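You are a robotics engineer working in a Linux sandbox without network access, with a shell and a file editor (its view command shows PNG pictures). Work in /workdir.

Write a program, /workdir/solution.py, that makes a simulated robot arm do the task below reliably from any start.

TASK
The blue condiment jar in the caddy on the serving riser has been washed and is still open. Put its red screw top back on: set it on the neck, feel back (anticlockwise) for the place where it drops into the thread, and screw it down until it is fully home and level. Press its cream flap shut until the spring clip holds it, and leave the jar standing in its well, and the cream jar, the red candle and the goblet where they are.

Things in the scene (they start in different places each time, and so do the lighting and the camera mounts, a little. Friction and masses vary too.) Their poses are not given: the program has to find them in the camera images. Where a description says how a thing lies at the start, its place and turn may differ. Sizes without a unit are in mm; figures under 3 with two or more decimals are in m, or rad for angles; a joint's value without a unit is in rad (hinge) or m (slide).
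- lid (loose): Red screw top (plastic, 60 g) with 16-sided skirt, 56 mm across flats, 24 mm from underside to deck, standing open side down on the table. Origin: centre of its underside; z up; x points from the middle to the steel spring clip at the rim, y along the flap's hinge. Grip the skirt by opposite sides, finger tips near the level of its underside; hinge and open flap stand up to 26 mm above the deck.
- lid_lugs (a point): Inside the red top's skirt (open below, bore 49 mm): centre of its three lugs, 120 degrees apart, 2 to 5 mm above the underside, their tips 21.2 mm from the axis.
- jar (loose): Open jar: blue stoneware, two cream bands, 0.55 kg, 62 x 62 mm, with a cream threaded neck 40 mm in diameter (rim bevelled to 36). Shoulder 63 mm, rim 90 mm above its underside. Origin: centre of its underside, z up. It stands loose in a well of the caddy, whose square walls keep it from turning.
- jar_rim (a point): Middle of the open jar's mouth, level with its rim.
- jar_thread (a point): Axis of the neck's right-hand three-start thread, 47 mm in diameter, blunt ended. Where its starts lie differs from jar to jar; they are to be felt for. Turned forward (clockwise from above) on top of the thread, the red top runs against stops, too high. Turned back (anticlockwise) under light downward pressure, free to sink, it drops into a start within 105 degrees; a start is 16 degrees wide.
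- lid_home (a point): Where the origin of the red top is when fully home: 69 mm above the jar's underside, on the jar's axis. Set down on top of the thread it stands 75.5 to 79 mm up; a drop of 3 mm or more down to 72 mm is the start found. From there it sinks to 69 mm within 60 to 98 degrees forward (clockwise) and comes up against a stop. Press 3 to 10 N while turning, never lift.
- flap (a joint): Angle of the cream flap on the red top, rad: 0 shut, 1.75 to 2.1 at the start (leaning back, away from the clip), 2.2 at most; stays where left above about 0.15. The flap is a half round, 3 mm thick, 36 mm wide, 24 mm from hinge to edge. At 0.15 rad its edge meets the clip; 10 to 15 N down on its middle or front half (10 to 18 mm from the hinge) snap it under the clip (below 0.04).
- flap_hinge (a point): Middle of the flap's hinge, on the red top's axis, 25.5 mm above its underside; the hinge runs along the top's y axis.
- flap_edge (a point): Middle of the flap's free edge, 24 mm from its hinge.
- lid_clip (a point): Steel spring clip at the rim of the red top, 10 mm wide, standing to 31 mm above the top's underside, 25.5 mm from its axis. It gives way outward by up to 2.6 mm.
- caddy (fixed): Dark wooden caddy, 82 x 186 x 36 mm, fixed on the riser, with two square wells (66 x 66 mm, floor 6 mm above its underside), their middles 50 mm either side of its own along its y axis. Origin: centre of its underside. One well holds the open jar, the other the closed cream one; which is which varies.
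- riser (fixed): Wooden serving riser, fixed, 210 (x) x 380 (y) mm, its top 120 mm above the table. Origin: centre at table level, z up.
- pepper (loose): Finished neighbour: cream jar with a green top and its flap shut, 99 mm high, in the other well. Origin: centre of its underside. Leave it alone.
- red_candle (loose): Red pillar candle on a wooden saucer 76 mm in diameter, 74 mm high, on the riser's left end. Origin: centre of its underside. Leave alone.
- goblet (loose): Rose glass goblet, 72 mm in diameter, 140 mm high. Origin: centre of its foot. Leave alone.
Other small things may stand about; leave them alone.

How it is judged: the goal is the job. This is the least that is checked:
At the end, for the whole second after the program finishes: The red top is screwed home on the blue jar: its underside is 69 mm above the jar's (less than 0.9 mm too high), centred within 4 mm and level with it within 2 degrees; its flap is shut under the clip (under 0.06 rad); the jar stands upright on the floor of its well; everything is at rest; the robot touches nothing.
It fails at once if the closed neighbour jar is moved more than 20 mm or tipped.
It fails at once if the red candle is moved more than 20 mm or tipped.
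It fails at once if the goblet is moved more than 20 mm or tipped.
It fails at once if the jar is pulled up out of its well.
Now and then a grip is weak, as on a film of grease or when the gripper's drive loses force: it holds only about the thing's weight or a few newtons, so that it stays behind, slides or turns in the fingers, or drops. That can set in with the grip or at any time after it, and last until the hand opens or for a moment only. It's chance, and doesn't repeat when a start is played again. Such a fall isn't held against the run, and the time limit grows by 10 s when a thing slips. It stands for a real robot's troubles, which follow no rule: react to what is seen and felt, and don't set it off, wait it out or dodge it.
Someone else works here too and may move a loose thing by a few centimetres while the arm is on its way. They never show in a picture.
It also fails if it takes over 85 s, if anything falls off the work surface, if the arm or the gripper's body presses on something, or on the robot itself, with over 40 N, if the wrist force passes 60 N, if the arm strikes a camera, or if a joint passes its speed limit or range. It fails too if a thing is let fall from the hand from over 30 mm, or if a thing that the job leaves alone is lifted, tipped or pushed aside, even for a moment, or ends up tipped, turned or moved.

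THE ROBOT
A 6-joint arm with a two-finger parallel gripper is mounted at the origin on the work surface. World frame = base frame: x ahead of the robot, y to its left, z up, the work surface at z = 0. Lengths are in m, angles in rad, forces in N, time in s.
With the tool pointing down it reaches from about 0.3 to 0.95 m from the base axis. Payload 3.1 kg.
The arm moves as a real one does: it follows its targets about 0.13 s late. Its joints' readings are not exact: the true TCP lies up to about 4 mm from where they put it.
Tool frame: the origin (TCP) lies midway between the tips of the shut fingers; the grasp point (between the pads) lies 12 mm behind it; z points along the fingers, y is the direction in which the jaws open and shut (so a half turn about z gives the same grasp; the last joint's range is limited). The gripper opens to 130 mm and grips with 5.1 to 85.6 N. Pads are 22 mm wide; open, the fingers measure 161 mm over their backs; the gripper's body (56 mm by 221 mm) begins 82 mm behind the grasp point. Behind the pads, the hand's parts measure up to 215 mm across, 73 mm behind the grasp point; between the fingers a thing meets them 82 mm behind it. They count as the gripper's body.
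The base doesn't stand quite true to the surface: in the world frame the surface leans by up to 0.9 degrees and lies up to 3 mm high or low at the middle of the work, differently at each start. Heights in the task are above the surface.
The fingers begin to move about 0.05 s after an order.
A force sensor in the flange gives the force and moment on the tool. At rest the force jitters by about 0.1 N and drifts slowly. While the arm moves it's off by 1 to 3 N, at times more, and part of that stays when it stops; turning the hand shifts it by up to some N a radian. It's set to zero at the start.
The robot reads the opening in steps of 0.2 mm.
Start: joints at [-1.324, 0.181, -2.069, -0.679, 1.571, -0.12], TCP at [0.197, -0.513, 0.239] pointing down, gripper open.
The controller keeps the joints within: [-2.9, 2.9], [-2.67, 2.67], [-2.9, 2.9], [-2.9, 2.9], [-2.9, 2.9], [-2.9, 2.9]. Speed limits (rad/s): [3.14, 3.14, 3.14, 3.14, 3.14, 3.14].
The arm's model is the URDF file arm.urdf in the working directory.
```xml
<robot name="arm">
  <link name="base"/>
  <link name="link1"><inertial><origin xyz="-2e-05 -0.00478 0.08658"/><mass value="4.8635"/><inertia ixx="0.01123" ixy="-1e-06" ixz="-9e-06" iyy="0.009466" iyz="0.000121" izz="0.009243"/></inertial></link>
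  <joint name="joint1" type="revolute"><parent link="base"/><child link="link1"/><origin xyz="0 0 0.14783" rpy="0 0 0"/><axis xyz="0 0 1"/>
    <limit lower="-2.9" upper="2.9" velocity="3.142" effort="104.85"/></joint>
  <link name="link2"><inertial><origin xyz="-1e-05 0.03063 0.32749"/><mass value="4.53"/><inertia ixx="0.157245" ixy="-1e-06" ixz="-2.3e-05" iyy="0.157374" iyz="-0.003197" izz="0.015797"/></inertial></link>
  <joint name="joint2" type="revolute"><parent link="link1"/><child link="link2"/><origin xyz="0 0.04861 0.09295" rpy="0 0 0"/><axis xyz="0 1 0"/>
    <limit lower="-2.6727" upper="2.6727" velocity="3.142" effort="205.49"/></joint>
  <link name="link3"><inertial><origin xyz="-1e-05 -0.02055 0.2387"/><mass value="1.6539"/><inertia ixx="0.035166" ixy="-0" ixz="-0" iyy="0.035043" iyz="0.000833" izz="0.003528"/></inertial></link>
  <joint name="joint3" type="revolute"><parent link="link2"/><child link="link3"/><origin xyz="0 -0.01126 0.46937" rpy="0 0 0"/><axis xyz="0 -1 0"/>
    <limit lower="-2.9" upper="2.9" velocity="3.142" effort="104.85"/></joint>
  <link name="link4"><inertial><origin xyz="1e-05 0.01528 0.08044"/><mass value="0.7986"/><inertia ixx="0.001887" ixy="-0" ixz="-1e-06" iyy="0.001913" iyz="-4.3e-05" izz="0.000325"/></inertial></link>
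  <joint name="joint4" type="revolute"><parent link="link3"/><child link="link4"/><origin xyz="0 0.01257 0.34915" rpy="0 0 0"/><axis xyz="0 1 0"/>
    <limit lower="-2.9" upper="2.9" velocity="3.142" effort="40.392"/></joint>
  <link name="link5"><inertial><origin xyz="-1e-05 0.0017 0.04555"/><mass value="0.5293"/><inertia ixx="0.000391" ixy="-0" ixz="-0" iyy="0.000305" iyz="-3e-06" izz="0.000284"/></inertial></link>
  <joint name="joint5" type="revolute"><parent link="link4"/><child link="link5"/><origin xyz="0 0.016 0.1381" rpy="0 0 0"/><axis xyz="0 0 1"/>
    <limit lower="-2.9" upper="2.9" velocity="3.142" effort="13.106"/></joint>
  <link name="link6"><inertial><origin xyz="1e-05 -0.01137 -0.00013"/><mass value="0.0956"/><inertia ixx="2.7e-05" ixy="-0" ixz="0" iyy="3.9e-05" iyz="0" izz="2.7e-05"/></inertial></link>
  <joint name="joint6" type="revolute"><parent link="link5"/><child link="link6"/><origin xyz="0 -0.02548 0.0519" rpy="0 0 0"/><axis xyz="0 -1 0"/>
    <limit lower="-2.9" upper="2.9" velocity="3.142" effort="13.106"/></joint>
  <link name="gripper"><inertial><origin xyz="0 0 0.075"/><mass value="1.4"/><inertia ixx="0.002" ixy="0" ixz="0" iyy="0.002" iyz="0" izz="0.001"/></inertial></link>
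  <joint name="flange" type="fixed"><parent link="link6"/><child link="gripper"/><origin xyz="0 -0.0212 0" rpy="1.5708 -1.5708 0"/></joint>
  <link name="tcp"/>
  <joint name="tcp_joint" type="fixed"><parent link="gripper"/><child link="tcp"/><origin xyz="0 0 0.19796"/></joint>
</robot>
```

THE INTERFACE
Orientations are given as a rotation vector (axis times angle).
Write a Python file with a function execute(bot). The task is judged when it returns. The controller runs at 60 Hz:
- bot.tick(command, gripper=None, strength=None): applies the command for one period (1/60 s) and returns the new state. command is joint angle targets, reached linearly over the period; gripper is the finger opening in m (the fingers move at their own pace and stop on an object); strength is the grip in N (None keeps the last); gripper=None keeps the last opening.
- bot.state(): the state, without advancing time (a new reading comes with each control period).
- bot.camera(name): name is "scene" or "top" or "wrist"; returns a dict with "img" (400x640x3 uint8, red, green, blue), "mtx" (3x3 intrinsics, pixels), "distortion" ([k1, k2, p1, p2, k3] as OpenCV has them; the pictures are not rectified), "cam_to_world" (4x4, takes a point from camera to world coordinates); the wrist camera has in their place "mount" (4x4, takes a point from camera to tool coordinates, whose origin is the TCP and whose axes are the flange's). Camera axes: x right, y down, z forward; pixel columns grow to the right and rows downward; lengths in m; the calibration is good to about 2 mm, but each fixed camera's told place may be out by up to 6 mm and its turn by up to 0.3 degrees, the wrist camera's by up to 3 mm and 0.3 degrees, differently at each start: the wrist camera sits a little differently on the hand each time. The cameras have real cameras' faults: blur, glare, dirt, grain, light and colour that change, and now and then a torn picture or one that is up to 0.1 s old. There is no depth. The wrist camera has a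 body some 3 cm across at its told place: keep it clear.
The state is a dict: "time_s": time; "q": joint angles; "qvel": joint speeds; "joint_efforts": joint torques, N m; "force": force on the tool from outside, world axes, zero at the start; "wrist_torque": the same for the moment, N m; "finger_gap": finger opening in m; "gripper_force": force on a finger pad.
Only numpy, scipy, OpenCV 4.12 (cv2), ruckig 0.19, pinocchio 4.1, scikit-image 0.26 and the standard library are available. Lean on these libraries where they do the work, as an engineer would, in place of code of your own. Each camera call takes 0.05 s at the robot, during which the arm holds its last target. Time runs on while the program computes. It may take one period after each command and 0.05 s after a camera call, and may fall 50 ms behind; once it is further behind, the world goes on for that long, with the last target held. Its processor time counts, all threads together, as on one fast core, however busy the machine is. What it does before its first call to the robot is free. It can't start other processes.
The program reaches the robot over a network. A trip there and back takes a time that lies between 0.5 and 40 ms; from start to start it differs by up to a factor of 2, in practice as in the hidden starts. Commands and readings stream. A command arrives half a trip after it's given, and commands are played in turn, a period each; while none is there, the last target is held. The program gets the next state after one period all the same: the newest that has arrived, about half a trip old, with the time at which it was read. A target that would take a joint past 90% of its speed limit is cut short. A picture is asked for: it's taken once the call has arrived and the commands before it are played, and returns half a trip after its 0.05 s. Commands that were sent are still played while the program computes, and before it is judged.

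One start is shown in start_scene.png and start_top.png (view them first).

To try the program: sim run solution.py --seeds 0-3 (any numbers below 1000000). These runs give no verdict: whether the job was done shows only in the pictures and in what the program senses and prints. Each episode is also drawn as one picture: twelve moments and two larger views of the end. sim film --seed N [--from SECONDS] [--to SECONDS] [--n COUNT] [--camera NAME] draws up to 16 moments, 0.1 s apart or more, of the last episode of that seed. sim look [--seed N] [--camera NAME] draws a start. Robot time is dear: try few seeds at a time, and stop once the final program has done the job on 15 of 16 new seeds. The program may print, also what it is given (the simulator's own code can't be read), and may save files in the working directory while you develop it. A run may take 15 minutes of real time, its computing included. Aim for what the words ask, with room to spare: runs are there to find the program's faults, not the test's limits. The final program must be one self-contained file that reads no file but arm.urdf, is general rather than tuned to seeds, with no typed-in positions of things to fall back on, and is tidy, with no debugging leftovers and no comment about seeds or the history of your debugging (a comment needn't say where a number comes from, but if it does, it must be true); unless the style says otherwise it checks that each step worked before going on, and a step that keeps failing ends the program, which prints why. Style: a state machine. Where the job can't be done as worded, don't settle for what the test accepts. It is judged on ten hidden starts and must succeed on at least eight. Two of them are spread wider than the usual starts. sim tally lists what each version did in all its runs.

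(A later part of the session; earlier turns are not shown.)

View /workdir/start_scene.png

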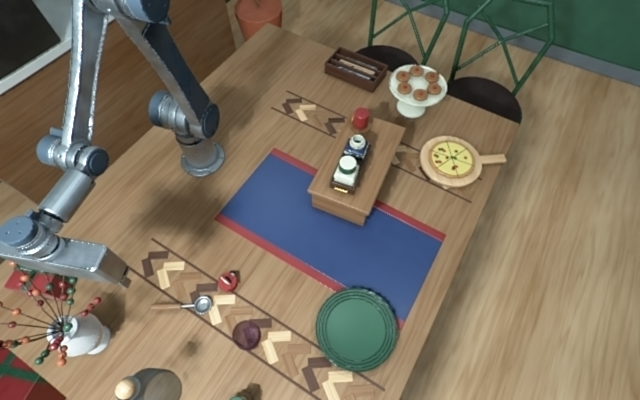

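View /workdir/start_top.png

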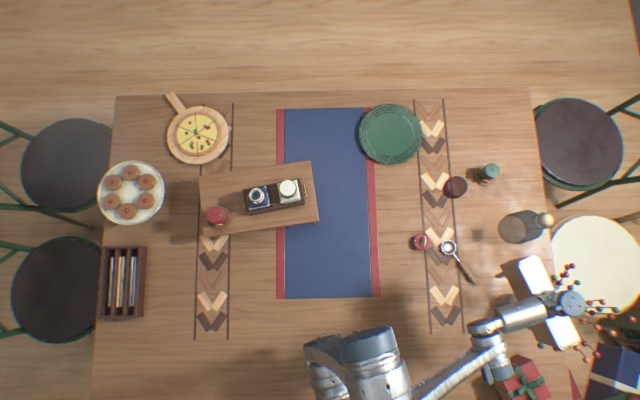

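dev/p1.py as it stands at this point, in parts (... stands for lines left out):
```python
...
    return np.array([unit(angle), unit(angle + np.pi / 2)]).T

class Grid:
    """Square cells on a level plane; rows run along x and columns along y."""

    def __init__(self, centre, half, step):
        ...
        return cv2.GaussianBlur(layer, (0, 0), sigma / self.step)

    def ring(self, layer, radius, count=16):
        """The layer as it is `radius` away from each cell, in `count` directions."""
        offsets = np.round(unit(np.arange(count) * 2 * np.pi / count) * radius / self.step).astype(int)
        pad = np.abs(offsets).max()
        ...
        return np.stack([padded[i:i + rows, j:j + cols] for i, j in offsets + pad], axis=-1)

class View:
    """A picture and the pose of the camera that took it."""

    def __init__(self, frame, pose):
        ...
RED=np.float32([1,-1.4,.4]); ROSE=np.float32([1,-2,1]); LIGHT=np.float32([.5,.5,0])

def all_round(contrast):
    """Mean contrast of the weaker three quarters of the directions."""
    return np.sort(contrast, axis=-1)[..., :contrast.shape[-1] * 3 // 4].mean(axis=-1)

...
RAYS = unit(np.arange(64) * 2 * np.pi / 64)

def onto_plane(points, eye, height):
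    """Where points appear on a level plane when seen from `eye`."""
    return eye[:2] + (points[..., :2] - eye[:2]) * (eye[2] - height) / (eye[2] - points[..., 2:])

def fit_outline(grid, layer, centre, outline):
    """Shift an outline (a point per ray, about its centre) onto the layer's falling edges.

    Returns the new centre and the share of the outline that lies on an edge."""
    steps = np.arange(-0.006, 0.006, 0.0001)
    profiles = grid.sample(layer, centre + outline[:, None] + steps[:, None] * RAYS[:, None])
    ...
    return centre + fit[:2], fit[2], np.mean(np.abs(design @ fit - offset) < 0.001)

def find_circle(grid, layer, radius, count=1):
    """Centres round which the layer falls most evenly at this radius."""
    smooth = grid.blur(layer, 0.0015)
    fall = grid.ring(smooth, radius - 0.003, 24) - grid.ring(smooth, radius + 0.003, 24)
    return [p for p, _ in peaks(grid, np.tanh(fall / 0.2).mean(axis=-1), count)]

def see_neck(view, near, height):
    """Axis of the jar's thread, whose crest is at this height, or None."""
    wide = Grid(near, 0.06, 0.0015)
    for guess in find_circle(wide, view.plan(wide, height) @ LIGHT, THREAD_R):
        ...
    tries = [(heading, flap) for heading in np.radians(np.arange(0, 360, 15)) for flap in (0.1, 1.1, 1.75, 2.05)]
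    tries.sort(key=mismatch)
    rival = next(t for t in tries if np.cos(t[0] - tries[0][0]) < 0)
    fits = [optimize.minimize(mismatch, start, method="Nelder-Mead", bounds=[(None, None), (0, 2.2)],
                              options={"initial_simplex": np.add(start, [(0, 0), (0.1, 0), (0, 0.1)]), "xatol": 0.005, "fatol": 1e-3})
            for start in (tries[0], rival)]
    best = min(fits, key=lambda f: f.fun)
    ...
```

```bash
cd /workdir; cat > solution.py <<'E'
"""Screw the red top onto the blue jar and press its flap shut.

The fixed cameras find things roughly, the wrist camera finds them exactly, and heights are
taken by touch. The job is a state machine (class Job): each state checks its own result and
returns the next state, or raises a Setback that says what went wrong and where to resume.
Lengths are in m, angles in rad, forces in N. A hand pose is (x, y, z, yaw), pointing down.
"""
from collections import Counter, deque
from dataclasses import dataclass
from enum import Enum, auto

import cv2
import numpy as np
import pinocchio as pin
from ruckig import InputParameter, Ruckig, Trajectory
from scipy import ndimage, optimize
from skimage.feature import peak_local_max

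cv2.setNumThreads(1)

# Furniture, with heights above the table.
RISER_TOP = 0.120
RISER_HALF = np.array([0.105, 0.190])
CADDY_HALF = np.array([0.041, 0.093])
WELL_SPACING = 0.100
JAR_FLOOR = 0.126
NEIGHBOUR_HEIGHT = 0.099
GOBLET_RADIUS, GOBLET_HEIGHT = 0.036, 0.140

# The jar, with heights above its underside. The last three are levels of the top's underside.
THREAD_RADIUS, THREAD_CREST, RIM = 0.0235, 0.078, 0.090
ON_THREAD = (0.0755, 0.079)
IN_START = 0.072
HOME = 0.069
ENGAGED = (IN_START + ON_THREAD[0]) / 2

# The red top, with heights above its underside. Its flats lie half a side off its own axes.
LID_RADIUS, LID_SIDE = 0.028, 2 * np.pi / 16
DECK, HINGE, SHUT_FLAP, CLIP_TOP = 0.024, 0.0255, 0.027, 0.031
FLAP_LENGTH, FLAP_HALF_WIDTH = 0.024, 0.018

# The hand.
PAD_HALF = 0.011
OPEN, SQUEEZED, GRIP_FORCE = 0.078, 0.046, 45.0
GRIP_HEIGHT = 0.003          # finger tips above the top's underside
TRAVEL_HEIGHT = 0.262        # finger tips above the table
TURN_PRESS, FLAP_PRESS = 5.5, 13.5
STOP_TORQUE = 0.5

PERIOD = 1 / 60
TIME_LIMIT, SLIP_ALLOWANCE = 85.0, 10.0
MAX_SETBACKS = 4


class State(Enum):
    SURVEY = auto()
    LOCATE_JAR = auto()
    LOCATE_LID = auto()
    APPROACH = auto()
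    PICK_UP = auto()
    CARRY = auto()
    SET_ON_NECK = auto()
    FEEL_BACK = auto()
    SCREW_DOWN = auto()
    SHUT_FLAP = auto()
    SEARCH = auto()
    REGRIP = auto()
    DONE = auto()


class Setback(Exception):
    """A step did not work; the job can go on from `resume`."""

    def __init__(self, reason, resume):
        super().__init__(reason)
        self.resume = resume


class GiveUp(Exception):
    """The job cannot go on."""


# ---------------------------------------------------------------- plane geometry

def unit(angle):
    return np.stack([np.cos(angle), np.sin(angle)], axis=-1)


def turned(angle):
    """Rotation matrix of the plane."""
    return np.array([unit(angle), unit(angle + np.pi / 2)]).T


def wrapped(angle, period=2 * np.pi):
    return (angle + period / 2) % period - period / 2


def pointing_down(yaw):
    cos, sin = unit(yaw)
    return np.array([[cos, sin, 0], [sin, -cos, 0], [0, 0, -1]])


def at_height(points, height):
    return np.column_stack([points, np.broadcast_to(height, len(points))])


def onto_plane(points, eye, height):
    """Where points appear on a level plane when seen from `eye`."""
    return eye[:2] + (points[..., :2] - eye[:2]) * (eye[2] - height) / (eye[2] - points[..., 2:])


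@dataclass
class Rectangle:
    centre: np.ndarray
    heading: float
    half: np.ndarray

    def distance(self, points):
        """Distance of points from the edge, negative inside."""
        beyond = np.abs((points - self.centre) @ turned(self.heading)) - self.half
        return np.linalg.norm(np.maximum(beyond, 0), axis=-1) + np.minimum(beyond.max(axis=-1), 0)

    def edge(self):
        corners = self.half * np.array([(1, 1), (1, -1), (-1, -1), (-1, 1)])
        points = np.linspace(corners, np.roll(corners, 1, axis=0), 60).reshape(-1, 2)
        return self.centre + points @ turned(self.heading).T


# ---------------------------------------------------------------- pictures

RED = np.float32([1, -1.4, 0.4])
ROSE = np.float32([1, -2, 1])
LIGHT = np.float32([0.5, 0.5, 0])
RAYS = unit(np.arange(64) * 2 * np.pi / 64)


class Grid:
    """Square cells on a level plane; rows run along x and columns along y."""

    def __init__(self, centre, half, step):
        self.step = step
        self.shape = tuple(2 * np.round(np.broadcast_to(half, 2) / step).astype(int) + 1)
        self.corner = np.asarray(centre) - step * (np.array(self.shape) - 1) / 2

    def point(self, cell):
        return self.corner + self.step * np.asarray(cell)

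    def points(self):
        return self.point(np.moveaxis(np.indices(self.shape), 0, -1))

    def sample(self, layer, points):
        cells = ((points - self.corner) / self.step).astype(np.float32)
        flat = cells.reshape(-1, cells.shape[-2], 2)
        values = cv2.remap(layer, flat[..., 1], flat[..., 0], cv2.INTER_LINEAR, borderMode=cv2.BORDER_REPLICATE)
        return values.reshape(cells.shape[:-1] + layer.shape[2:])

    def blur(self, layer, sigma):
        return cv2.GaussianBlur(layer, (0, 0), sigma / self.step)

    def disc(self, diameter):
        size = 2 * round(diameter / self.step / 2) + 1
        return cv2.getStructuringElement(cv2.MORPH_ELLIPSE, (size, size))

    def ring(self, layer, radius, count=16):
        """The layer as it is `radius` away from each cell, in `count` directions."""
        offsets = np.round(unit(np.arange(count) * 2 * np.pi / count) * radius / self.step).astype(int)
        pad = np.abs(offsets).max()
        padded = np.pad(layer, pad, mode="edge")
        rows, columns = self.shape
        return np.stack([padded[i:i + rows, j:j + columns] for i, j in offsets + pad], axis=-1)

    def peaks(self, score, count):
        """Places of the highest peaks, the best first."""
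        cells = peak_local_max(score, min_distance=round(0.024 / self.step), num_peaks=count, exclude_border=False)
        return [self.point(cell) for cell in cells]


class View:
    """A picture and the pose of the camera that took it."""

    def __init__(self, frame, pose):
        self.frame = frame
        self.axes, self.eye = pose[:3, :3], pose[:3, 3]

    def plan(self, grid, height):
        """The picture laid out on the level plane at this height; lifted off black, so logs can be taken."""
        to_world = np.array([[0, grid.step, grid.corner[0]], [grid.step, 0, grid.corner[1]], [0, 0, height]])
        to_world[:, 2] -= self.eye
        maps = cv2.initUndistortRectifyMap(np.asarray(self.frame["mtx"]), np.asarray(self.frame["distortion"]), None,
                                           np.linalg.inv(self.axes.T @ to_world), grid.shape[::-1], cv2.CV_32FC1)
        return cv2.remap(self.frame["img"], *maps, cv2.INTER_LINEAR, borderMode=cv2.BORDER_REPLICATE) + np.float32(12)

    def shade(self, grid, height, colour, sigma):
        """A mix of the log colours on that plane; brightness cancels if the mix sums to zero."""
        return grid.blur(np.log(self.plan(grid, height)) @ colour, sigma)


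# ---------------------------------------------------------------- finding things roughly

WORK_AREA = Grid((0.6, 0.0), (0.35, 0.6), 0.004)    # what the arm can reach ahead of itself


def all_round(contrast):
    """Mean contrast of the weaker three quarters of the directions."""
    return np.sort(contrast, axis=-1)[..., :contrast.shape[-1] * 3 // 4].mean(axis=-1)


def agreed(scores):
    """The score that both fixed cameras support, allowing for their errors of calibration."""
    first, second = (cv2.dilate(np.maximum(score, 0), WORK_AREA.disc(0.02)) for score in scores)
    return WORK_AREA.blur(np.sqrt(first * second), 0.006)


def find_caddy(views):
    """The open jar (a light ring round a dark mouth) and the caddy it shares with a light disc."""
    grid, mouths, discs = WORK_AREA, [], []
    for view in views:
        light = view.shade(grid, JAR_FLOOR + RIM, LIGHT, 0.002)
        neck = grid.ring(light, 0.019)
        mouths.append(np.minimum(all_round(neck - light[..., None]), (neck - grid.ring(light, 0.031)).mean(axis=-1)))
        discs.append((np.minimum(light[..., None], grid.ring(light, 0.016)) - grid.ring(light, 0.044)).mean(axis=-1))
    beside = grid.ring(agreed(discs), WELL_SPACING, 72)
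    cell = np.unravel_index((agreed(mouths) * beside.max(axis=-1)).argmax(), grid.shape)
    jar, along = grid.point(cell), beside[cell].argmax() * 2 * np.pi / 72
    return jar, Rectangle(jar + WELL_SPACING / 2 * unit(along), along - np.pi / 2, CADDY_HALF)


def find_riser(views, caddy):
    """The rectangle of the riser's size round the caddy that has the sharpest edges in both views."""
    grid, lattice = Grid(caddy.centre, 0.36, 0.004), Grid((0, 0), 0.32, 0.004).points()
    plans = [grid.blur(np.log(view.plan(grid, RISER_TOP)), 0.003) for view in views]
    half = np.round(RISER_HALF / grid.step).astype(int)
    bears_caddy = (np.abs(lattice) <= RISER_HALF - CADDY_HALF).all(axis=-1)
    found = []
    for heading in caddy.heading + np.radians(np.arange(-18, 19, 2)):
        places = caddy.centre + lattice @ turned(heading).T
        layers = [grid.sample(plan, places) for plan in plans]
        score = 0
        for axis, side in ((0, (2 * half[1], 1)), (1, (1, 2 * half[0]))):
            slopes = [np.minimum(np.abs(np.gradient(layer, axis=axis)).sum(axis=-1), 0.15) for layer in layers]
            lines = np.sqrt(np.prod([cv2.dilate(cv2.blur(slope, side), np.ones((3, 3))) for slope in slopes], axis=0))
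            score = score + np.roll(lines, half[axis], axis) + np.roll(lines, -half[axis], axis)
        score = grid.blur(score, 0.004)[bears_caddy]
        found.append((score.max(), Rectangle(places[bears_caddy][score.argmax()], heading, RISER_HALF)))
    return max(found, key=lambda entry: entry[0])[1]


def lid_score(view, base):
    """How much each cell looks like the middle of a red patch of the top's size standing at this height."""
    grid = WORK_AREA
    red = view.shade(grid, base + DECK, RED, 0.002)
    red = np.maximum(red, np.median(red))
    flap_filled = cv2.morphologyEx(red, cv2.MORPH_CLOSE, grid.disc(0.03))
    return cv2.erode(flap_filled, grid.disc(0.04)) - np.median(grid.ring(red, 0.042), axis=-1)


def goblet_score(view):
    grid = WORK_AREA
    rose = view.shade(grid, GOBLET_HEIGHT - 0.025, ROSE, 0.003)
    rose = np.maximum(rose, np.median(rose))
    return all_round(grid.ring(rose, 0.022) - grid.ring(rose, 0.046))


def stereo_points(views, lid, base):
    """Points that stand above the surface round the top, from two wrist views set apart along x."""
    left, right = sorted(views, key=lambda view: view.eye[0])
    grid, plane = Grid(lid, (0.36, 0.2), 0.002), base - 0.015
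    pair = [cv2.transpose(cv2.convertScaleAbs(np.log(view.plan(grid, plane)), alpha=80, beta=-198))
            for view in (left, right)]
    matcher = cv2.StereoSGBM_create(0, 48, 5, P1=600, P2=3600, disp12MaxDiff=1, uniquenessRatio=10,
                                    speckleWindowSize=40, speckleRange=1)
    parallax = matcher.compute(*pair).T / 16 * grid.step
    fingers_in_view = grid.points()[..., 1] > left.eye[1] + 0.16
    valid = (parallax > 0) & ~fingers_in_view
    if not valid.any():
        return np.empty((0, 3))
    share = parallax[valid] / (parallax[valid] + right.eye[0] - left.eye[0])
    points = at_height(grid.points()[valid], plane)
    points += share[:, None] * (left.eye - points)
    reach = np.linalg.norm(points[:, :2] - lid, axis=1)
    raised = points[:, 2] > max(np.percentile(points[:, 2], 40), base - 0.005) + 0.01
    return points[raised & (reach > 0.042) & (reach < 0.2)]


# ---------------------------------------------------------------- finding things exactly

@dataclass
class Lid:
    centre: np.ndarray
    base: float         # height of its underside
    heading: float      # direction from its middle to the clip
    flap: float


def find_circles(grid, layer, radius, count):
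    """Centres round which the layer falls most evenly at this radius."""
    fall = grid.ring(layer, radius - 0.003, 24) - grid.ring(layer, radius + 0.003, 24)
    return grid.peaks(np.tanh(fall / 0.2).mean(axis=-1), count)


def fit_outline(grid, layer, centre, outline):
    """Shift an outline (a point per ray, about its centre) onto the layer's falling edges.

    Returns the new centre and the share of the outline that lies on an edge."""
    pitch = 0.0001
    steps = np.arange(-0.006, 0.006, pitch)
    profiles = grid.sample(layer, centre + outline[:, None] + steps[:, None] * RAYS[:, None])
    fall = np.maximum(-ndimage.gaussian_filter1d(profiles, 6, axis=1, order=1, mode="nearest"), 0)
    fall /= fall.max(axis=1, keepdims=True) + 0.4 * np.median(fall.max(axis=1)) + 1e-9
    shifts = Grid((0, 0), 0.004, 0.0002).points().reshape(-1, 2)
    reached = np.clip(np.round((shifts @ RAYS.T - steps[0]) / pitch).astype(int), 0, len(steps) - 1)
    rough = shifts[fall[np.arange(len(RAYS)), reached].sum(axis=1).argmax()]

    # Refine shift and swelling (in mm); the swelling is held near zero.
    edges, weights, design = 1e3 * steps[fall.argmax(axis=1)], fall.max(axis=1), at_height(RAYS, 1)
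    fit = optimize.least_squares(lambda p: np.append(weights * (design @ p - edges), 2 * p[2]),
                                 [*1e3 * rough, 0], loss="cauchy", f_scale=0.5).x
    return centre + fit[:2] / 1e3, np.mean(np.abs(design @ fit - edges) < 1)


def see_neck(view, near, crest):
    """Axis of the jar's thread, whose crest is at this height, or None."""
    wide = Grid(near, 0.06, 0.0015)
    for guess in find_circles(wide, view.shade(wide, crest, LIGHT, 0.0015), THREAD_RADIUS, 2):
        grid = Grid(guess, 0.036, 0.0005)
        light = view.plan(grid, crest) @ LIGHT
        centre, on_edge = fit_outline(grid, light, guess, THREAD_RADIUS * RAYS)
        neck, mouth = (np.median(grid.sample(light, centre + radius * RAYS)) for radius in (0.02, 0.007))
        if on_edge > 0.45 and neck > 1.2 * mouth:
            return centre
    return None


def pale_parts(flap):
    """Corners of the flap and of the clip, in the top's own frame."""
    arc = FLAP_LENGTH * unit(np.linspace(-np.pi / 2, np.pi / 2, 13))
    along, across = np.insert(turned(flap).T, 1, 0, axis=1)
    face = arc[:, :1] * along + np.clip(arc[:, 1:], -FLAP_HALF_WIDTH, FLAP_HALF_WIDTH) * (0, 1, 0) + (0, 0, HINGE)
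    clip = [(x, y, z) for x in (0.0235, 0.0275) for y in (-0.005, 0.005) for z in (DECK, CLIP_TOP)]
    return np.vstack([face + 0.0015 * across, face - 0.0015 * across]), np.array(clip)


def fit_flap(view, centre, base, heading=None):
    """Heading and flap angle at which flap and clip best cover what is not red on the deck, and how well."""
    grid = Grid(centre, 0.034, 0.0007)
    red = view.shade(grid, base + DECK, RED, 0.0005)
    deck = np.linalg.norm(grid.points() - centre, axis=-1) < LID_RADIUS - 0.0015
    flap_red, deck_red = np.percentile(red[deck], (4, 50))
    paleness = np.clip((deck_red - red) / (deck_red - flap_red + 1e-6), 0, 1).astype(np.float32)

    def seen(points, angle):
        placed = at_height(centre + points[:, :2] @ turned(angle).T, base + points[:, 2])
        return onto_plane(placed, view.eye, base + DECK)

    def mismatch(angles):
        drawn = np.zeros(grid.shape, np.uint8)
        for part in pale_parts(angles[1]):
            cells = (seen(part, angles[0]) - grid.corner) / grid.step
            cv2.fillConvexPoly(drawn, cv2.convexHull((64 * cells[:, ::-1]).astype(np.int32)), 255, cv2.LINE_AA, 6)
        return -np.corrcoef(grid.blur(drawn.astype(np.float32), 0.001)[deck], paleness[deck])[0, 1]

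    def refined(headings):
        start = min(((angle, flap) for angle in headings for flap in (0.1, 1.1, 1.75, 2.05)), key=mismatch)
        options = {"initial_simplex": np.add(start, [(0, 0), (0.1, 0), (0, 0.1)]), "xatol": 0.005, "fatol": 0.001}
        return optimize.minimize(mismatch, start, method="Nelder-Mead", bounds=[(None, None), (0, 2.2)], options=options)

    def clip_shows(fit):
        """The flap looks much the same from behind, so the clip decides which way the top faces."""
        spots = np.array([(0.0245, y, CLIP_TOP - 0.002) for y in (-0.002, 0, 0.002, -0.009, 0.009)])
        values = grid.sample(paleness, seen(spots, fit.x[0]))
        return values[:3].mean() - values[3:].mean()

    if heading is None:
        best = refined(np.radians(np.arange(0, 360, 15)))
        best = max(best, refined([best.x[0] + np.pi]), key=lambda fit: 0.3 * clip_shows(fit) - fit.fun)
    else:
        best = refined([heading])
    return *best.x, -best.fun


def see_lid(view, near, base, reach, heading=None):
    """The top, if it stands upright at this height within `reach` of `near`, or None."""
    wide = Grid(near, reach + 0.035, 0.002)
    red = view.shade(wide, base + DECK, RED, 0.0015)
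    for guess in find_circles(wide, np.maximum(red, np.percentile(red, 30)), LID_RADIUS, 3):
        grid = Grid(guess, 0.045, 0.0006)
        upper = LID_RADIUS * RAYS
        lower = onto_plane(at_height(guess + upper, base), view.eye, base + DECK) - guess
        outline = np.where(((lower - upper) * RAYS).sum(axis=1, keepdims=True) > 0, lower, upper)
        centre, on_edge = fit_outline(grid, view.plan(grid, base + DECK) @ RED, guess, outline)
        if on_edge > 0.45:
            facing, flap, match = fit_flap(view, centre, base, heading)
            if match > 0.6:
                return Lid(centre, base, facing, flap)
    return None


# ---------------------------------------------------------------- room for the hand

# Parts of the open hand: offset along the tool's x, half sizes, underside above the finger tips.
HAND_PARTS = [
    (0.0, (PAD_HALF, OPEN / 2 + 0.016), 0.0),   # finger tips
    (0.0, (0.014, OPEN / 2 + 0.024), 0.03),     # finger roots
    (0.0, (0.028, 0.111), 0.085),               # body
    (0.06, (0.032, 0.022), 0.16),               # camera
]


def clearance(lid, yaw, points, ignore=0):
    """Sideways gap between the hand, lowered over the top, and all but the nearest `ignore` points."""
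    gaps = [[np.inf] * (ignore + 1)]
    for offset, half, underside in HAND_PARTS:
        part = Rectangle(lid.centre + offset * unit(yaw), yaw, np.array(half))
        gaps.append(part.distance(points[points[:, 2] > lid.base + underside - 0.01, :2]))
    return np.partition(np.concatenate(gaps), ignore)[ignore]


def nearest_flats(lid, yaw):
    """The yaw nearest this one at which the pads meet flats of the skirt."""
    return yaw + wrapped(lid.heading + LID_SIDE / 2 - yaw, LID_SIDE)


def choose_grasp(lid, known, sensed):
    """The yaw that leaves the hand most room, on flats of the skirt wherever there is room for that."""
    middle = nearest_flats(lid, np.arctan2(lid.centre[1], lid.centre[0]))

    def cost(quarter):
        yaw = middle + quarter * LID_SIDE / 4
        crowding = 2 * np.exp(-clearance(lid, yaw, known) / 0.008)
        crowding += np.exp(-max(clearance(lid, yaw, sensed, ignore=8), -0.005) / 0.008)
        return crowding + 0.2 * (quarter % 4 != 0) + 0.004 * abs(yaw + np.pi / 2)

    return middle + min(range(-24, 25), key=cost) * LID_SIDE / 4


# ---------------------------------------------------------------- the arm

class Arm:
    """Straight-line moves, touch and the wrist camera, with the hand pointing down."""

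    def __init__(self, bot):
        self.model = pin.buildModelFromUrdf("arm.urdf")
        self.data = self.model.createData()
        self.frame = self.model.getFrameId("tcp")
        self.bot = bot
        self.mount = np.array(bot.camera("wrist")["mount"], dtype=float)
        self.deadline = np.inf
        self.poses, self.wrenches = deque(maxlen=7), deque(maxlen=8)
        self.zero = np.zeros(6)
        self.read(bot.state())
        self.joints = np.array(self.state["q"])
        self.target = self.pose.copy()

    def forward(self, joints):
        pin.framesForwardKinematics(self.model, self.data, np.asarray(joints))
        return self.data.oMf[self.frame].homogeneous.copy()

    def inverse(self, pose, joints):
        """Joints for this pose, found from nearby ones."""
        for _ in range(20):
            tool = self.forward(joints)
            error = np.append(pose[:3] - tool[:3, 3], pin.log3(pointing_down(pose[3]) @ tool[:3, :3].T))
            if error @ error < 1e-12:
                if (np.abs(joints) < self.model.upperPositionLimit - 0.03).all():
                    return joints
                break
            jacobian = pin.computeFrameJacobian(self.model, self.data, joints, self.frame, pin.LOCAL_WORLD_ALIGNED)
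            joints = joints + np.linalg.solve(jacobian, error)
        raise GiveUp(f"the arm cannot reach the pose {np.round(pose, 3)}")

    def read(self, state):
        self.state = state
        self.tool = self.forward(state["q"])
        yaw, unwrapped = np.arctan2(self.tool[1, 0], self.tool[0, 0]), state["q"][0] - state["q"][5]
        self.pose = np.append(self.tool[:3, 3], unwrapped + wrapped(yaw - unwrapped))
        self.poses.append(self.pose)
        self.wrenches.append(np.append(state["force"], state["wrist_torque"]))

    @property
    def time(self):
        return self.state["time_s"]

    @property
    def gap(self):
        return self.state["finger_gap"]

    @property
    def wrench(self):
        """Force and moment on the hand since the last tare, lightly smoothed."""
        return np.mean(list(self.wrenches)[-2:], axis=0) - self.zero

    def step(self, target=None, gap=None):
        if self.time > self.deadline:
            raise GiveUp("the time is up")
        if target is not None:
            self.joints = self.inverse(target, self.joints)
            self.target = np.array(target)
        self.read(self.bot.tick(self.joints, gripper=gap, strength=GRIP_FORCE))

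    def wait(self, seconds, gap=None):
        for _ in range(round(seconds / PERIOD)):
            self.step(gap=gap)

    def settle(self):
        """Wait until the hand has been still for as long as a picture can be old."""
        for count in range(60):
            self.step()
            if count > 3 and (np.ptp(self.poses, axis=0) < (0.0004, 0.0004, 0.0004, 0.003)).all():
                return

    def tare(self):
        self.settle()
        self.zero = np.mean(self.wrenches, axis=0)

    def move(self, xy, z, yaw, speed=0.5, gap=None, unless=lambda: False):
        """Move in a straight line. Returns False if the condition `unless` cut the move short."""
        request, path = InputParameter(4), Trajectory(4)
        request.current_position, request.target_position = list(self.target), [*xy, z, yaw]
        request.max_velocity = [speed] * 3 + [2.1]
        request.max_acceleration = [1.6] * 3 + [7.0]
        request.max_jerk = [12.0] * 3 + [50.0]
        request.synchronization = type(request.synchronization).Phase
        Ruckig(4).calculate(request, path)
        if path.duration < PERIOD:
            self.step(gap=gap)
            return True

        # Stretch the time if a joint would come near its speed limit.
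        trial = [self.joints]
        for moment in np.linspace(0, path.duration, 17)[1:]:
            trial.append(self.inverse(np.array(path.at_time(moment)[0]), trial[-1]))
        seconds = max(path.duration, 16 * (np.abs(np.diff(trial, axis=0)) / (0.72 * self.model.velocityLimit)).max())
        for moment in np.linspace(0, path.duration, int(seconds / PERIOD) + 2)[1:]:
            self.step(np.array(path.at_time(moment)[0]), gap)
            if unless():
                return False
        return True

    def move_to_height(self, z, **options):
        return self.move(self.target[:2], z, self.target[3], **options)

    def rise_to(self, z):
        self.move_to_height(max(z, self.target[2]))

    def move_camera_over(self, xy, z, yaw, gap=None):
        self.move(xy - pointing_down(yaw)[:2, :2] @ self.mount[:2, 3], z, yaw, gap=gap)

    def guarded_move(self, xy, z, speed):
        """Move, but fall back if the hand meets something. Returns whether it got there."""
        self.tare()
        start = self.target.copy()
        if self.move(xy, z, start[3], speed, unless=lambda: np.linalg.norm(self.wrench[:3]) > 9):
            return True
        back = start[:3] - self.pose[:3]
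        self.step(np.append(self.pose[:3] + 0.003 * back / (np.linalg.norm(back) + 1e-6), start[3]))
        self.settle()
        return False

    def touch_down(self, lowest, speed=0.008):
        """Sink until something is felt and return the finger tips' height there, or None."""
        while self.wrench[2] < 3:
            if self.pose[2] < lowest or self.target[2] < lowest - 0.004:
                return None
            self.step(self.target - (0, 0, speed * PERIOD, 0))
        self.step(np.array([*self.target[:2], self.pose[2], self.target[3]]))
        self.wait(0.08)
        return self.pose[2]

    def fixed_views(self):
        frames = [self.bot.camera(name) for name in ("top", "scene")]
        return [View(frame, np.asarray(frame["cam_to_world"])) for frame in frames]

    def look(self):
        self.settle()
        return View(self.bot.camera("wrist"), self.tool @ self.mount)

    def find(self, detect, *arguments):
        """Run a detector on fresh wrist pictures until it succeeds; returns its result (or None) and the view."""
        for _ in range(3):
            view = self.look()
            found = detect(view, *arguments)
            if found is not None:
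                break
        return found, view


# ---------------------------------------------------------------- the job

class Job:
    def __init__(self, bot):
        self.arm = Arm(bot)
        self.arm.deadline = TIME_LIMIT - 2.5
        self.jar = None             # the jar's axis
        self.floor = JAR_FLOOR      # height of the jar's underside
        self.caddy = self.riser = None
        self.known = self.sensed = None     # obstacle points: from models, and from stereo
        self.places = []            # (place, height) where the top may be, the likeliest first
        self.lid = None             # the top as last seen standing free
        self.grip = None            # the top in the hand: see `look_in_hand`
        self.grip_gap = None
        self.level_error = 0.0      # how far `level` may be out with the present grip
        self.carrying = False

    def run(self):
        handlers = {
            State.SURVEY: self.survey, State.LOCATE_JAR: self.locate_jar, State.LOCATE_LID: self.locate_lid,
            State.APPROACH: self.approach, State.PICK_UP: self.pick_up, State.CARRY: self.carry,
            State.SET_ON_NECK: self.set_on_neck, State.FEEL_BACK: self.feel_back, State.SCREW_DOWN: self.screw_down,
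            State.SHUT_FLAP: self.shut_flap, State.SEARCH: self.search, State.REGRIP: self.regrip,
        }
        state, setbacks = State.SURVEY, Counter()
        try:
            while state is not State.DONE:
                try:
                    state = handlers[state]()
                except Setback as setback:
                    setbacks[state] += 1
                    if setbacks[state] >= MAX_SETBACKS:
                        raise GiveUp(f"it keeps failing: {setback}") from None
                    print(f"{self.arm.time:.1f} s, {state.name}: {setback}; resuming at {setback.resume.name}")
                    state = setback.resume
            print("Done: the top is screwed home and its flap is shut.")
        except GiveUp as reason:
            print(f"Stopped in {state.name}: {reason}.")
        self.withdraw()

    # ---- helpers

    @property
    def table(self):
        return self.floor - JAR_FLOOR

    @property
    def level(self):
        """Height of the held top's underside above the jar's."""
        return self.arm.pose[2] - GRIP_HEIGHT - self.floor

    @property
    def working_yaw(self):
        """Yaw over the jar that leaves the last joint room to turn both ways."""
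        return np.arctan2(self.jar[1], self.jar[0]) - 0.25

    def withdraw(self):
        """Leave the hand clear of everything, without letting a carried top fall."""
        arm = self.arm
        arm.deadline = np.inf
        if not self.carrying:
            self.let_go()
            arm.move_to_height(arm.target[2] + 0.04)
        arm.settle()

    def let_go(self):
        if self.grip_gap is not None:
            self.arm.wait(0.3, gap=OPEN)
        self.grip_gap, self.carrying = None, False

    def squeeze(self, resume):
        self.arm.wait(0.4, gap=SQUEEZED)
        self.grip_gap = self.arm.gap
        if abs(self.grip_gap - 2 * LID_RADIUS) > 0.003:
            self.let_go()
            raise Setback("the fingers did not close on the skirt", resume)

    def dropped(self):
        return self.arm.gap < self.grip_gap - 0.004

    def slip(self, reason, resume):
        self.arm.deadline += SLIP_ALLOWANCE
        return Setback(reason, resume)

    def look_in_hand(self, heading):
        """The held top's offset and heading in the frame that turns with the hand, or None."""
        arm = self.arm
        arm.settle()
        lid, _ = arm.find(see_lid, arm.pose[:2], arm.pose[2] - GRIP_HEIGHT, 0.01, arm.pose[3] + heading)
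        if lid is None:
            return None
        return np.append((lid.centre - arm.pose[:2]) @ turned(arm.pose[3]), wrapped(lid.heading - arm.pose[3]))

    def grip_as_expected(self, expected, tolerance):
        """The top in the hand if one of two looks finds it as expected, or None. Sliding shows as an offset."""
        for _ in range(2):
            grip = self.look_in_hand(expected[2])
            if grip is not None and np.linalg.norm(grip[:2] - expected[:2]) < tolerance \
                    and abs(wrapped(grip[2] - expected[2])) < LID_SIDE * 0.6:
                return grip
        return None

    def grip_holds(self):
        return not self.dropped() and self.grip_as_expected(self.grip, 0.0018) is not None

    def over_jar(self, yaw):
        """Where the hand must be, at this yaw, for the held top to be on the jar's axis."""
        return self.jar - self.grip[0] * unit(yaw)

    def press_and_turn(self, rate):
        """One period of pressing lightly; the top turns about the jar's axis only while the force is right."""
        arm = self.arm
        force = arm.wrench[2]
        turn = rate * np.clip(min(force - 2.5, 10 - force) / 1.5, 0, 1)
        climb = 0.0003 * (force - TURN_PRESS) - 0.003 * np.clip((2 - force) / 1.5, 0, 1)
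        climb += 0.002 * turn      # the thread rises by about 2 mm a radian
        yaw = arm.target[3] + turn * PERIOD
        arm.step(np.array([*self.over_jar(yaw), arm.target[2] + climb * PERIOD, yaw]))
        if self.level < HOME - 0.001 - self.level_error:
            raise self.slip("the top slid up between the fingers", State.REGRIP)
        if self.dropped():
            raise self.slip("the top is no longer between the fingers", State.REGRIP)

    def bear_down(self):
        """Let the top sink until it rests on something."""
        start, resting = self.arm.time, 0
        while resting < 8 and self.arm.time < start + 4:
            self.press_and_turn(0)
            resting = resting + 1 if self.arm.wrench[2] > 3 else 0

    # ---- states

    def survey(self):
        """Find the jar, the riser, the goblet and likely places of the top with the fixed cameras."""
        views = self.arm.fixed_views()
        self.jar, self.caddy = find_caddy(views)
        self.riser = find_riser(views, self.caddy)
        cells = WORK_AREA.points()
        off_riser = self.riser.distance(cells) > 0
        places = WORK_AREA.peaks(agreed([lid_score(view, 0) for view in views]) * off_riser, 3)
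        if not places:
            raise Setback("nothing red is to be seen on the table", State.SURVEY)
        self.places = [(place, 0) for place in places]
        off_lid = np.linalg.norm(cells - places[0], axis=-1) > LID_RADIUS + GOBLET_RADIUS
        goblets = WORK_AREA.peaks(agreed([goblet_score(view) for view in views]) * off_riser * off_lid, 1)
        self.known = np.vstack([at_height(self.riser.edge(), RISER_TOP),
                                at_height(self.caddy.edge(), JAR_FLOOR + NEIGHBOUR_HEIGHT),
                                *(at_height(goblet + GOBLET_RADIUS * RAYS, GOBLET_HEIGHT) for goblet in goblets)])
        return State.LOCATE_JAR

    def locate_jar(self):
        """Look at the neck from three sides and touch its rim: this fixes the jar and the camera's mount."""
        arm = self.arm
        arm.rise_to(TRAVEL_HEIGHT + 0.06)
        sights = []
        for yaw, from_above in ((-np.pi / 2, True), (np.pi / 2, True), (np.pi / 2, False)):
            if from_above:
                arm.move_camera_over(self.jar, TRAVEL_HEIGHT, yaw, gap=OPEN)
            else:
                arm.move(self.jar, JAR_FLOOR + RIM + 0.025, yaw)
            neck, view = arm.find(see_neck, self.jar, JAR_FLOOR + THREAD_CREST)
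            if neck is None:
                raise Setback("the jar's neck is not where it was seen", State.SURVEY)
            sights.append((view.eye, neck, arm.tool[:3, :3]))
            self.jar = np.mean([sight[1] for sight in sights[:2]], axis=0)

        arm.move(self.jar, JAR_FLOOR + RIM + 0.012, yaw, gap=0.024)
        arm.tare()
        rim = arm.touch_down(JAR_FLOOR + RIM - 0.012)
        if rim is None:
            raise Setback("the jar's rim was not felt", State.SURVEY)

        # Each line of sight, shifted by the mount's error, must pass through the thread's centre.
        rows, sides = [], []
        for eye, neck, axes in sights:
            slope = (neck - eye[:2]) / (JAR_FLOOR + THREAD_CREST - eye[2])
            rows.append(np.column_stack([np.eye(2), np.outer(slope, axes[2]) - axes[:2]]))
            sides.append(eye[:2] + slope * (rim - RIM + THREAD_CREST - eye[2]))
        solved, misfit = np.linalg.lstsq(np.vstack(rows), np.concatenate(sides), rcond=None)[:2]
        if np.sqrt(misfit.sum()) > 0.0012 or np.abs(solved[2:]).max() > 0.008:
            raise Setback("the views of the jar's neck disagree", State.LOCATE_JAR)
        self.jar, self.floor = solved[:2], rim - RIM
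        arm.mount[:3, 3] += solved[2:]
        return State.LOCATE_LID

    def locate_lid(self):
        """Look down on the likeliest place of the top, and map what stands round it."""
        arm = self.arm
        if not self.places:
            raise Setback("the top is at none of the likely places", State.SEARCH)
        place, height = self.places.pop(0)
        base = self.table + height
        aside = (0.12 if np.linalg.norm(place) < 0.65 else -0.12, 0)
        arm.rise_to(TRAVEL_HEIGHT - 0.015)
        arm.move_camera_over(place + aside, TRAVEL_HEIGHT + height, -np.pi / 2, gap=OPEN)
        side_view = arm.look()
        arm.move_camera_over(place, TRAVEL_HEIGHT + height, -np.pi / 2)
        self.lid, view = arm.find(see_lid, place, base, 0.08)
        if self.lid is None:
            raise Setback("no upright top is to be seen here", State.LOCATE_LID if self.places else State.SEARCH)
        self.sensed = stereo_points([side_view, view], self.lid.centre, base)
        return State.APPROACH

    def approach(self):
        """Bring the open hand to just above the top and check that it is still there."""
        arm, lid = self.arm, self.lid
        yaw = choose_grasp(lid, self.known, self.sensed)
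        if clearance(lid, yaw, self.known) < 0:
            raise Setback("there is no room for the hand round the top", State.SEARCH)
        above = max(TRAVEL_HEIGHT - 0.015, lid.base + 0.15)
        arm.rise_to(above)
        arm.move(lid.centre, above, yaw, gap=OPEN)
        arm.move_to_height(lid.base + 0.064, speed=0.3)
        self.lid, _ = arm.find(see_lid, lid.centre, lid.base, 0.07)
        if self.lid is None:
            raise Setback("the top has gone", State.SEARCH)
        if np.linalg.norm(self.lid.centre - lid.centre) > 0.007 or abs(wrapped(self.lid.heading - lid.heading, np.pi)) > 0.08:
            raise Setback("the top has been moved", State.APPROACH)
        return State.PICK_UP

    def pick_up(self):
        """Feel for the surface either side of the top, grip its skirt, and lift it a little."""
        arm, lid = self.arm, self.lid
        if not arm.guarded_move(lid.centre, lid.base + 0.011, speed=0.05):
            raise Setback("a finger met something on the way down", State.SEARCH)
        arm.tare()
        base = arm.touch_down(lid.base - 0.015)
        if base is None:
            raise Setback("no surface was felt beside the top", State.SEARCH)
        arm.move_to_height(base + GRIP_HEIGHT)
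        self.lid, _ = arm.find(see_lid, lid.centre, base, 0.04, lid.heading)
        if self.lid is None:
            raise Setback("the top has gone", State.SEARCH)
        if np.linalg.norm(self.lid.centre - arm.pose[:2]) > 0.006:
            raise Setback("the top has been moved", State.APPROACH)
        arm.move(self.lid.centre, base + GRIP_HEIGHT, arm.target[3])
        arm.settle()
        self.squeeze(State.SEARCH)

        self.carrying, self.level_error = True, 0.0008
        arm.move_to_height(base + GRIP_HEIGHT + 0.02)
        self.grip = self.grip_as_expected(np.array([0, 0, self.lid.heading - arm.pose[3]]), 0.0025)
        if self.grip is None or self.dropped():
            if not self.dropped():
                arm.guarded_move(arm.target[:2], base + GRIP_HEIGHT, speed=0.02)
            self.let_go()
            arm.move_to_height(base + 0.064)
            raise self.slip("the top did not come up with the hand", State.APPROACH)
        return State.CARRY

    def carry(self):
        arm, yaw = self.arm, self.working_yaw
        height = self.table + TRAVEL_HEIGHT
        if not (arm.move_to_height(height, speed=0.35, unless=self.dropped)
                and arm.move(self.over_jar(yaw), height, yaw, speed=0.35, unless=self.dropped)):
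            self.let_go()
            raise self.slip("the top fell from the hand", State.SEARCH)
        return State.SET_ON_NECK

    def set_on_neck(self):
        """Lower the top over the neck until it rests on the thread."""
        arm = self.arm
        firm = self.grip_holds()
        if firm:
            arm.move_to_height(self.floor + RIM + GRIP_HEIGHT + 0.002, speed=0.15)
        arm.tare()
        if self.dropped():
            self.let_go()
            raise self.slip("the top fell from the hand", State.REGRIP)
        if firm:
            arm.touch_down(self.floor + ON_THREAD[1] + GRIP_HEIGHT + 0.003, speed=0.012)
        arm.touch_down(self.floor + HOME + GRIP_HEIGHT, speed=0.006 if firm else 0.012)
        self.carrying = False
        if not firm:
            raise self.slip("the top has shifted in the fingers", State.REGRIP)
        self.bear_down()
        if self.level > ON_THREAD[1] + 0.002:
            raise Setback("the top has caught on the rim", State.REGRIP)
        return State.FEEL_BACK

    def feel_back(self):
        """Turn anticlockwise under light pressure until the top drops into a start of the thread."""
        arm = self.arm
        limit, start = arm.target[3] + np.radians(125), arm.time
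        while self.level > ENGAGED and arm.target[3] < limit and arm.time < start + 12:
            self.press_and_turn(0.45)
        self.bear_down()
        if not self.grip_holds():
            raise self.slip("the top has shifted in the fingers", State.REGRIP)
        if self.level > ENGAGED:
            raise Setback("no start of the thread was felt", State.REGRIP)
        return State.SCREW_DOWN

    def screw_down(self):
        """Turn clockwise up to the stop, and let go if the top is at the height of home."""
        arm = self.arm
        limit, start = arm.target[3] - np.radians(120), arm.time
        while arm.wrench[5] < STOP_TORQUE and arm.target[3] > limit and arm.time < start + 10:
            self.press_and_turn(-0.5 if self.level > HOME + 0.0005 else -0.3)
        stopped, level = arm.wrench[5] >= STOP_TORQUE, self.level
        arm.step(np.append(arm.target[:3], arm.pose[3]))
        if not stopped:
            raise self.slip("the top turned in the fingers before it met a stop", State.REGRIP)
        if not self.grip_holds():
            raise self.slip("the top has shifted in the fingers", State.REGRIP)
        if level > HOME + self.level_error:
            raise Setback(f"the top stopped {1e3 * (level - HOME):.1f} mm too high", State.REGRIP)
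        self.let_go()
        return State.SHUT_FLAP

    def shut_flap(self):
        """Push the flap over with the shut fingers, press it under the clip, and feel how high it lies."""
        arm, base = self.arm, self.floor + HOME
        arm.rise_to(base + 0.062)
        lid, _ = arm.find(see_lid, self.jar, base, 0.02)
        if lid is None:
            raise Setback("the top is not to be seen on the jar", State.REGRIP)
        yaw = self.working_yaw + wrapped(lid.heading - self.working_yaw, np.pi)
        behind = lid.centre - (0.02 + PAD_HALF) * unit(lid.heading)
        pressing = lid.centre + (0.0165 - PAD_HALF) * unit(lid.heading)
        sweep = base + CLIP_TOP + 0.0035
        arm.move(behind, arm.target[2], yaw, gap=0.0)
        if not (arm.guarded_move(behind, sweep, speed=0.06) and arm.guarded_move(pressing, sweep, speed=0.05)):
            raise Setback("the flap would not fold over", State.SHUT_FLAP)

        arm.tare()
        start, pressed = arm.time, 0
        while pressed < 10 and arm.time < start + 5 and arm.pose[2] > base + DECK - 0.002:
            sink = np.clip(0.0006 * (FLAP_PRESS - arm.wrench[2]), -0.007, 0.007)
            arm.step(arm.target - (0, 0, sink * PERIOD, 0))
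            pressed = pressed + 1 if arm.wrench[2] > FLAP_PRESS - 2 else 0
        arm.move_to_height(arm.pose[2] + 0.005)
        arm.tare()
        felt = arm.touch_down(base + DECK - 0.002, speed=0.006)
        if felt is None or felt < base + SHUT_FLAP - 0.0015:
            raise Setback("the finger tips missed the flap", State.SHUT_FLAP)
        excess = felt - base - SHUT_FLAP
        if excess > 0.0006:
            ajar = 0.0018 < excess < 0.0035 and self.level_error < 0.001
            raise Setback(f"the flap lies {1e3 * excess:.1f} mm too high", State.SHUT_FLAP if ajar else State.REGRIP)
        return State.DONE

    def search(self):
        """Look for the top from high up, on the table and on the riser."""
        arm = self.arm
        self.let_go()
        arm.rise_to(TRAVEL_HEIGHT)
        arm.move(arm.target[:2], TRAVEL_HEIGHT + 0.08, -np.pi / 2, gap=OPEN)
        view, cells = arm.look(), WORK_AREA.points()
        on_riser = self.riser.distance(cells) < 0
        score = np.where(on_riser, lid_score(view, self.table + RISER_TOP), lid_score(view, self.table))
        self.places = []
        for place in WORK_AREA.peaks(WORK_AREA.blur(score, 0.004), 5):
            height = RISER_TOP if self.riser.distance(place) < 0 else 0
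            if np.linalg.norm(place - self.jar) < 0.03:
                return State.REGRIP
            if see_lid(view, place, self.table + height, 0.02) is not None:
                self.places.append((place, height))
        if not self.places:
            raise Setback("no upright top is to be seen", State.SEARCH)
        return State.LOCATE_LID

    def regrip(self):
        """Let go of the top on the neck, see how it stands and how high, and take hold of it afresh."""
        arm, guess = self.arm, self.floor + ENGAGED
        self.let_go()
        arm.rise_to(guess + 0.06)
        arm.move_camera_over(self.jar, guess + 0.06, self.working_yaw, gap=OPEN)
        plumb, above = arm.find(see_lid, self.jar, guess, 0.03)
        if plumb is None or np.linalg.norm(plumb.centre - self.jar) > 0.008:
            raise Setback("the top is not on the neck", State.SEARCH)
        yaw = nearest_flats(plumb, self.working_yaw)
        arm.move(plumb.centre, guess + 0.06, yaw)
        if not arm.guarded_move(plumb.centre, guess + GRIP_HEIGHT + 0.006, speed=0.06):
            raise Setback("a finger met something on the way down", State.REGRIP)
        slant, aside = arm.find(see_lid, plumb.centre, guess, 0.015, plumb.heading)
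        if slant is None:
            raise Setback("the top is not to be seen between the fingers", State.REGRIP)

        # The two lines of sight meet at the deck.
        slopes = [(lid.centre - view.eye[:2]) / (guess + DECK - view.eye[2]) for lid, view in ((plumb, above), (slant, aside))]
        spread = slopes[0] - slopes[1]
        base = guess + (slant.centre - plumb.centre) @ spread / (spread @ spread)
        base = max(base, self.floor + HOME)
        self.jar = plumb.centre
        arm.move_to_height(base + GRIP_HEIGHT)
        arm.tare()
        self.squeeze(State.REGRIP)
        self.level_error = 0.002
        self.grip = self.grip_as_expected(np.array([0, 0, plumb.heading - yaw]), 0.0025)
        if self.grip is None:
            raise Setback("the top does not sit squarely in the fingers", State.REGRIP)
        self.grip[0] = 0
        self.bear_down()
        return State.FEEL_BACK


def execute(bot):
    Job(bot).run()
E
cat > dev/tail.py <<'E'

# ======== development wrapper
import pickle as _pk, time as _tm
_FAULT = None
class _Bot:
    def __init__(s,b): s.b=b; s.log=[]; s.pics=[]; s.tag=''; s.job=None; s.t0=0; s.ev=[]
    def state(s): return s.b.state()
    def camera(s,n):
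        c=s.b.camera(n); d=dict(c,name=n,tag=s.tag,t=0)
        if s.job: d.update(T=s.job.arm.tool.copy(),M=s.job.arm.mount.copy(),t=s.job.arm.time)
        s.pics.append(d); return c
    def tick(s,q,gripper=None,strength=None):
        if _FAULT: gripper,strength=_FAULT(s,gripper,strength)
        st=s.b.tick(q,gripper=gripper,strength=strength); a=s.job.arm
        s.log.append(dict(st,cmd=a.target.copy(),pose=a.pose.copy(),zero=a.zero,tag=s.tag,floor=s.job.floor)); return st
def _wrap(name,b):
    f=getattr(Job,name)
    def g(self):
        b.tag=name; b.t0=t=self.arm.time; n=len(b.log)
        try: return f(self)
        finally:
            x=''
            L=b.log[n:]
            if name in('set_on_neck','feel_back','screw_down','regrip','shut_flap') and L:
                F=np.array([l['force'][2]-l['zero'][2] for l in L]); w=np.abs(np.diff([l['cmd'][3] for l in L],prepend=L[0]['cmd'][3]))>1e-3
                x='lvl %.2f'%(self.level*1e3 if name!='shut_flap' else (self.arm.pose[2]-self.floor-HOME)*1e3)
                if name in('feel_back','screw_down') and w.any(): x+=' F %.1f..%.1f turn %.0f Mz %.2f'%(F[w].min(),F[w].max(),np.degrees(L[-1]['cmd'][3]-L[0]['cmd'][3]),max(abs(l['wrist_torque'][2]-l['zero'][5]) for l in L))
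                if name=='shut_flap': x+=' Fmax %.1f'%F.max()
            if name=='locate_jar': x='jar %s floor %.4f mount %s'%(self.jar.round(4),self.floor,((self.arm.mount-b.pics[0]['mount'])[:3,3]*1e3).round(1))
            if name=='approach' and self.lid: y=self.arm.target[3]; x='lid %s flap %.2f yaw %.0f off %.0f clear %.0f %.0f'%(self.lid.centre.round(4),self.lid.flap,np.degrees(y),np.degrees(nearest_flats(self.lid,y)-y),1e3*clearance(self.lid,y,self.known),1e3*clearance(self.lid,y,self.sensed,8))
            if name=='pick_up' and self.lid: x='base %.1f gap %s grips'%((self.lid.base-self.table)*1e3,self.grip_gap)
            print('  %5.1f %-11s'%(self.arm.time,name),x,' '.join(b.ev)); b.ev.clear()
    setattr(Job,name,g)
def execute(bot):
    b=_Bot(bot)
    for s in State:
        if s is not State.DONE: _wrap(s.name.lower(),b)
    lih=Job.look_in_hand
    def l2(self,h):
        g=lih(self,h); b.ev.append('None' if g is None else '(%.1f %.1f %.0f)'%(g[0]*1e3,g[1]*1e3,np.degrees(g[2]))); return g
    Job.look_in_hand=l2
    b.job=Job(b)
    try: b.job.run()
    finally:
        fn='data/run_%d.pkl'%(_tm.time()*1000%1e9); j=b.job
        _pk.dump((b.log,b.pics,dict(known=j.known,sensed=j.sensed,jar=j.jar,floor=j.floor)),open(fn,'wb')); print(fn)
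E
cat > dev/go.sh <<'E'
#!/bin/bash
# usage: go.sh seeds [fault file]
cd /workdir; cat solution.py dev/tail.py $2 > dev/logged.py
sim run dev/logged.py --seeds $1 > o.txt; cat o.txt >> dev/all_runs.txt
python3 - <<'P'
import re,os
t=open('/workdir/o.txt').read()
for blk in re.split(r'(?m)^(?=seed \d+: )',t):
    m=re.match(r'seed (\d+): ',blk); f=re.search(r'data/run_\d+.pkl',blk)
    if m and f: os.rename('/workdir/'+f[0],f'/workdir/data/s{m[1]}.pkl')
print('\n'.join(l for l in t.splitlines() if 'data/run_' not in l and 'printed:' not in l).replace('(forces smoothed over 0.04 s; joint_speed as a share of its limit)',''))
P
E
chmod +x dev/go.sh; dev/go.sh 0-3
```

```text
seed 0: ran (42.35 s, 0.23 s of it while the program computed)
  peaks : {'wrist_N': 14.32, 'joint_speed': 0.72}
        0.1 survey       
        8.6 locate_jar  jar [0.6227 0.0049] floor 0.1273 mount [ 0.8 -1.4 -0.9] 
       12.8 locate_lid   
       15.0 approach    lid [ 0.4357 -0.191 ] flap 1.80 yaw -113 off 3 clear 27 20 
       20.1 pick_up     base -0.4 gap 0.05586 grips (0.3 0.7 172)
       22.5 carry        
       25.5 set_on_neck lvl 78.20 (0.6 -0.0 172)
       28.0 feel_back   lvl 71.93 F 2.2..4.5 turn 11 Mz 0.05 (0.7 0.4 174)
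       32.5 screw_down  lvl 67.52 F 3.8..9.8 turn -90 Mz 0.62 (1.2 0.2 173)
       40.1 shut_flap   lvl 27.01 Fmax 12.9 
    Done: the top is screwed home and its flap is shut.
seed 1: ran (38.34 s, 0.12 s of it while the program computed)
  peaks : {'wrist_N': 6.8, 'joint_speed': 0.72}
        0.1 survey       
        9.2 locate_jar  jar [0.5263 0.1538] floor 0.1260 mount [0. 0. 0.] 
    9.2 s, LOCATE_JAR: the views of the jar's neck disagree; resuming at LOCATE_JAR
       18.1 locate_jar  jar [0.5261 0.1537] floor 0.1260 mount [0. 0. 0.] 
    18.1 s, LOCATE_JAR: the views of the jar's neck disagree; resuming at LOCATE_JAR
       27.1 locate_jar  jar [0.5262 0.1537] floor 0.1260 mount [0. 0. 0.] 
    27.1 s, LOCATE_JAR: the views of the jar's neck disagree; resuming at LOCATE_JAR
       36.1 locate_jar  jar [0.5261 0.1537] floor 0.1260 mount [0. 0. 0.] 
    Stopped in LOCATE_JAR: it keeps failing: the views of the jar's neck disagree.
seed 2: ran (49.98 s, 0.3 s of it while the program computed)
  peaks : {'wrist_N': 15.77, 'joint_speed': 0.73}; upsets: ['lid was moved 19 mm at 14.6 s']
        0.1 survey       
        9.2 locate_jar  jar [ 0.4661 -0.0077] floor 0.1237 mount [ 0.1 -1.8 -2.3] 
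       13.3 locate_lid   
       15.5 approach    lid [ 0.4173 -0.2589] flap 1.93 yaw -106 off -1 clear 31 41 
    15.5 s, APPROACH: the top has been moved; resuming at APPROACH
       18.1 approach    lid [ 0.4172 -0.2589] flap 1.94 yaw -107 off 0 clear 31 39 
       23.4 pick_up     base -1.7 gap 0.05586 grips (-0.1 1.1 -128)
       25.8 carry        
       29.1 set_on_neck lvl 75.80 (0.0 0.6 -124)
       35.5 feel_back   lvl 71.69 F 1.8..10.3 turn 83 Mz 0.24 (0.0 1.2 -127)
       40.1 screw_down  lvl 68.36 F 4.1..11.5 turn -89 Mz 0.59 (-0.6 0.5 -123)
       47.7 shut_flap   lvl 27.04 Fmax 13.9 
    Done: the top is screwed home and its flap is shut.
seed 3: ran (50.23 s, 0.23 s of it while the program computed)
  peaks : {'wrist_N': 13.63, 'joint_speed': 0.73}; upsets: ['lid was moved 25 mm at 11.9 s']
        0.1 survey       
        9.3 locate_jar  jar [0.5099 0.0876] floor 0.1226 mount [-1.  -0.7 -0.7] 
       13.4 locate_lid   
       15.7 approach    lid [ 0.5263 -0.3597] flap 1.97 yaw -53 off 1 clear 72 66 
       20.9 pick_up     base -0.4 gap 0.05586 grips (0.2 -0.9 -10)
       23.7 carry        
       26.6 set_on_neck lvl 78.71 (0.1 -1.1 -11)
       36.2 feel_back   lvl 73.02 F 2.3..10.7 turn 89 Mz 0.18 (0.4 0.1 -10)
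       40.2 screw_down  lvl 68.94 F 4.0..12.5 turn -90 Mz 0.65 (0.3 -0.4 -11)
       48.0 shut_flap   lvl 27.06 Fmax 12.7 
    Done: the top is screwed home and its flap is shut.
seed 0 drawn, picture: /workdir/pics/film_36_0.png
seed 1 drawn, picture: /workdir/pics/film_36_1.png
seed 2 drawn, picture: /workdir/pics/film_36_2.png
seed 3 drawn, picture: /workdir/pics/film_36_3.png
4 run
```

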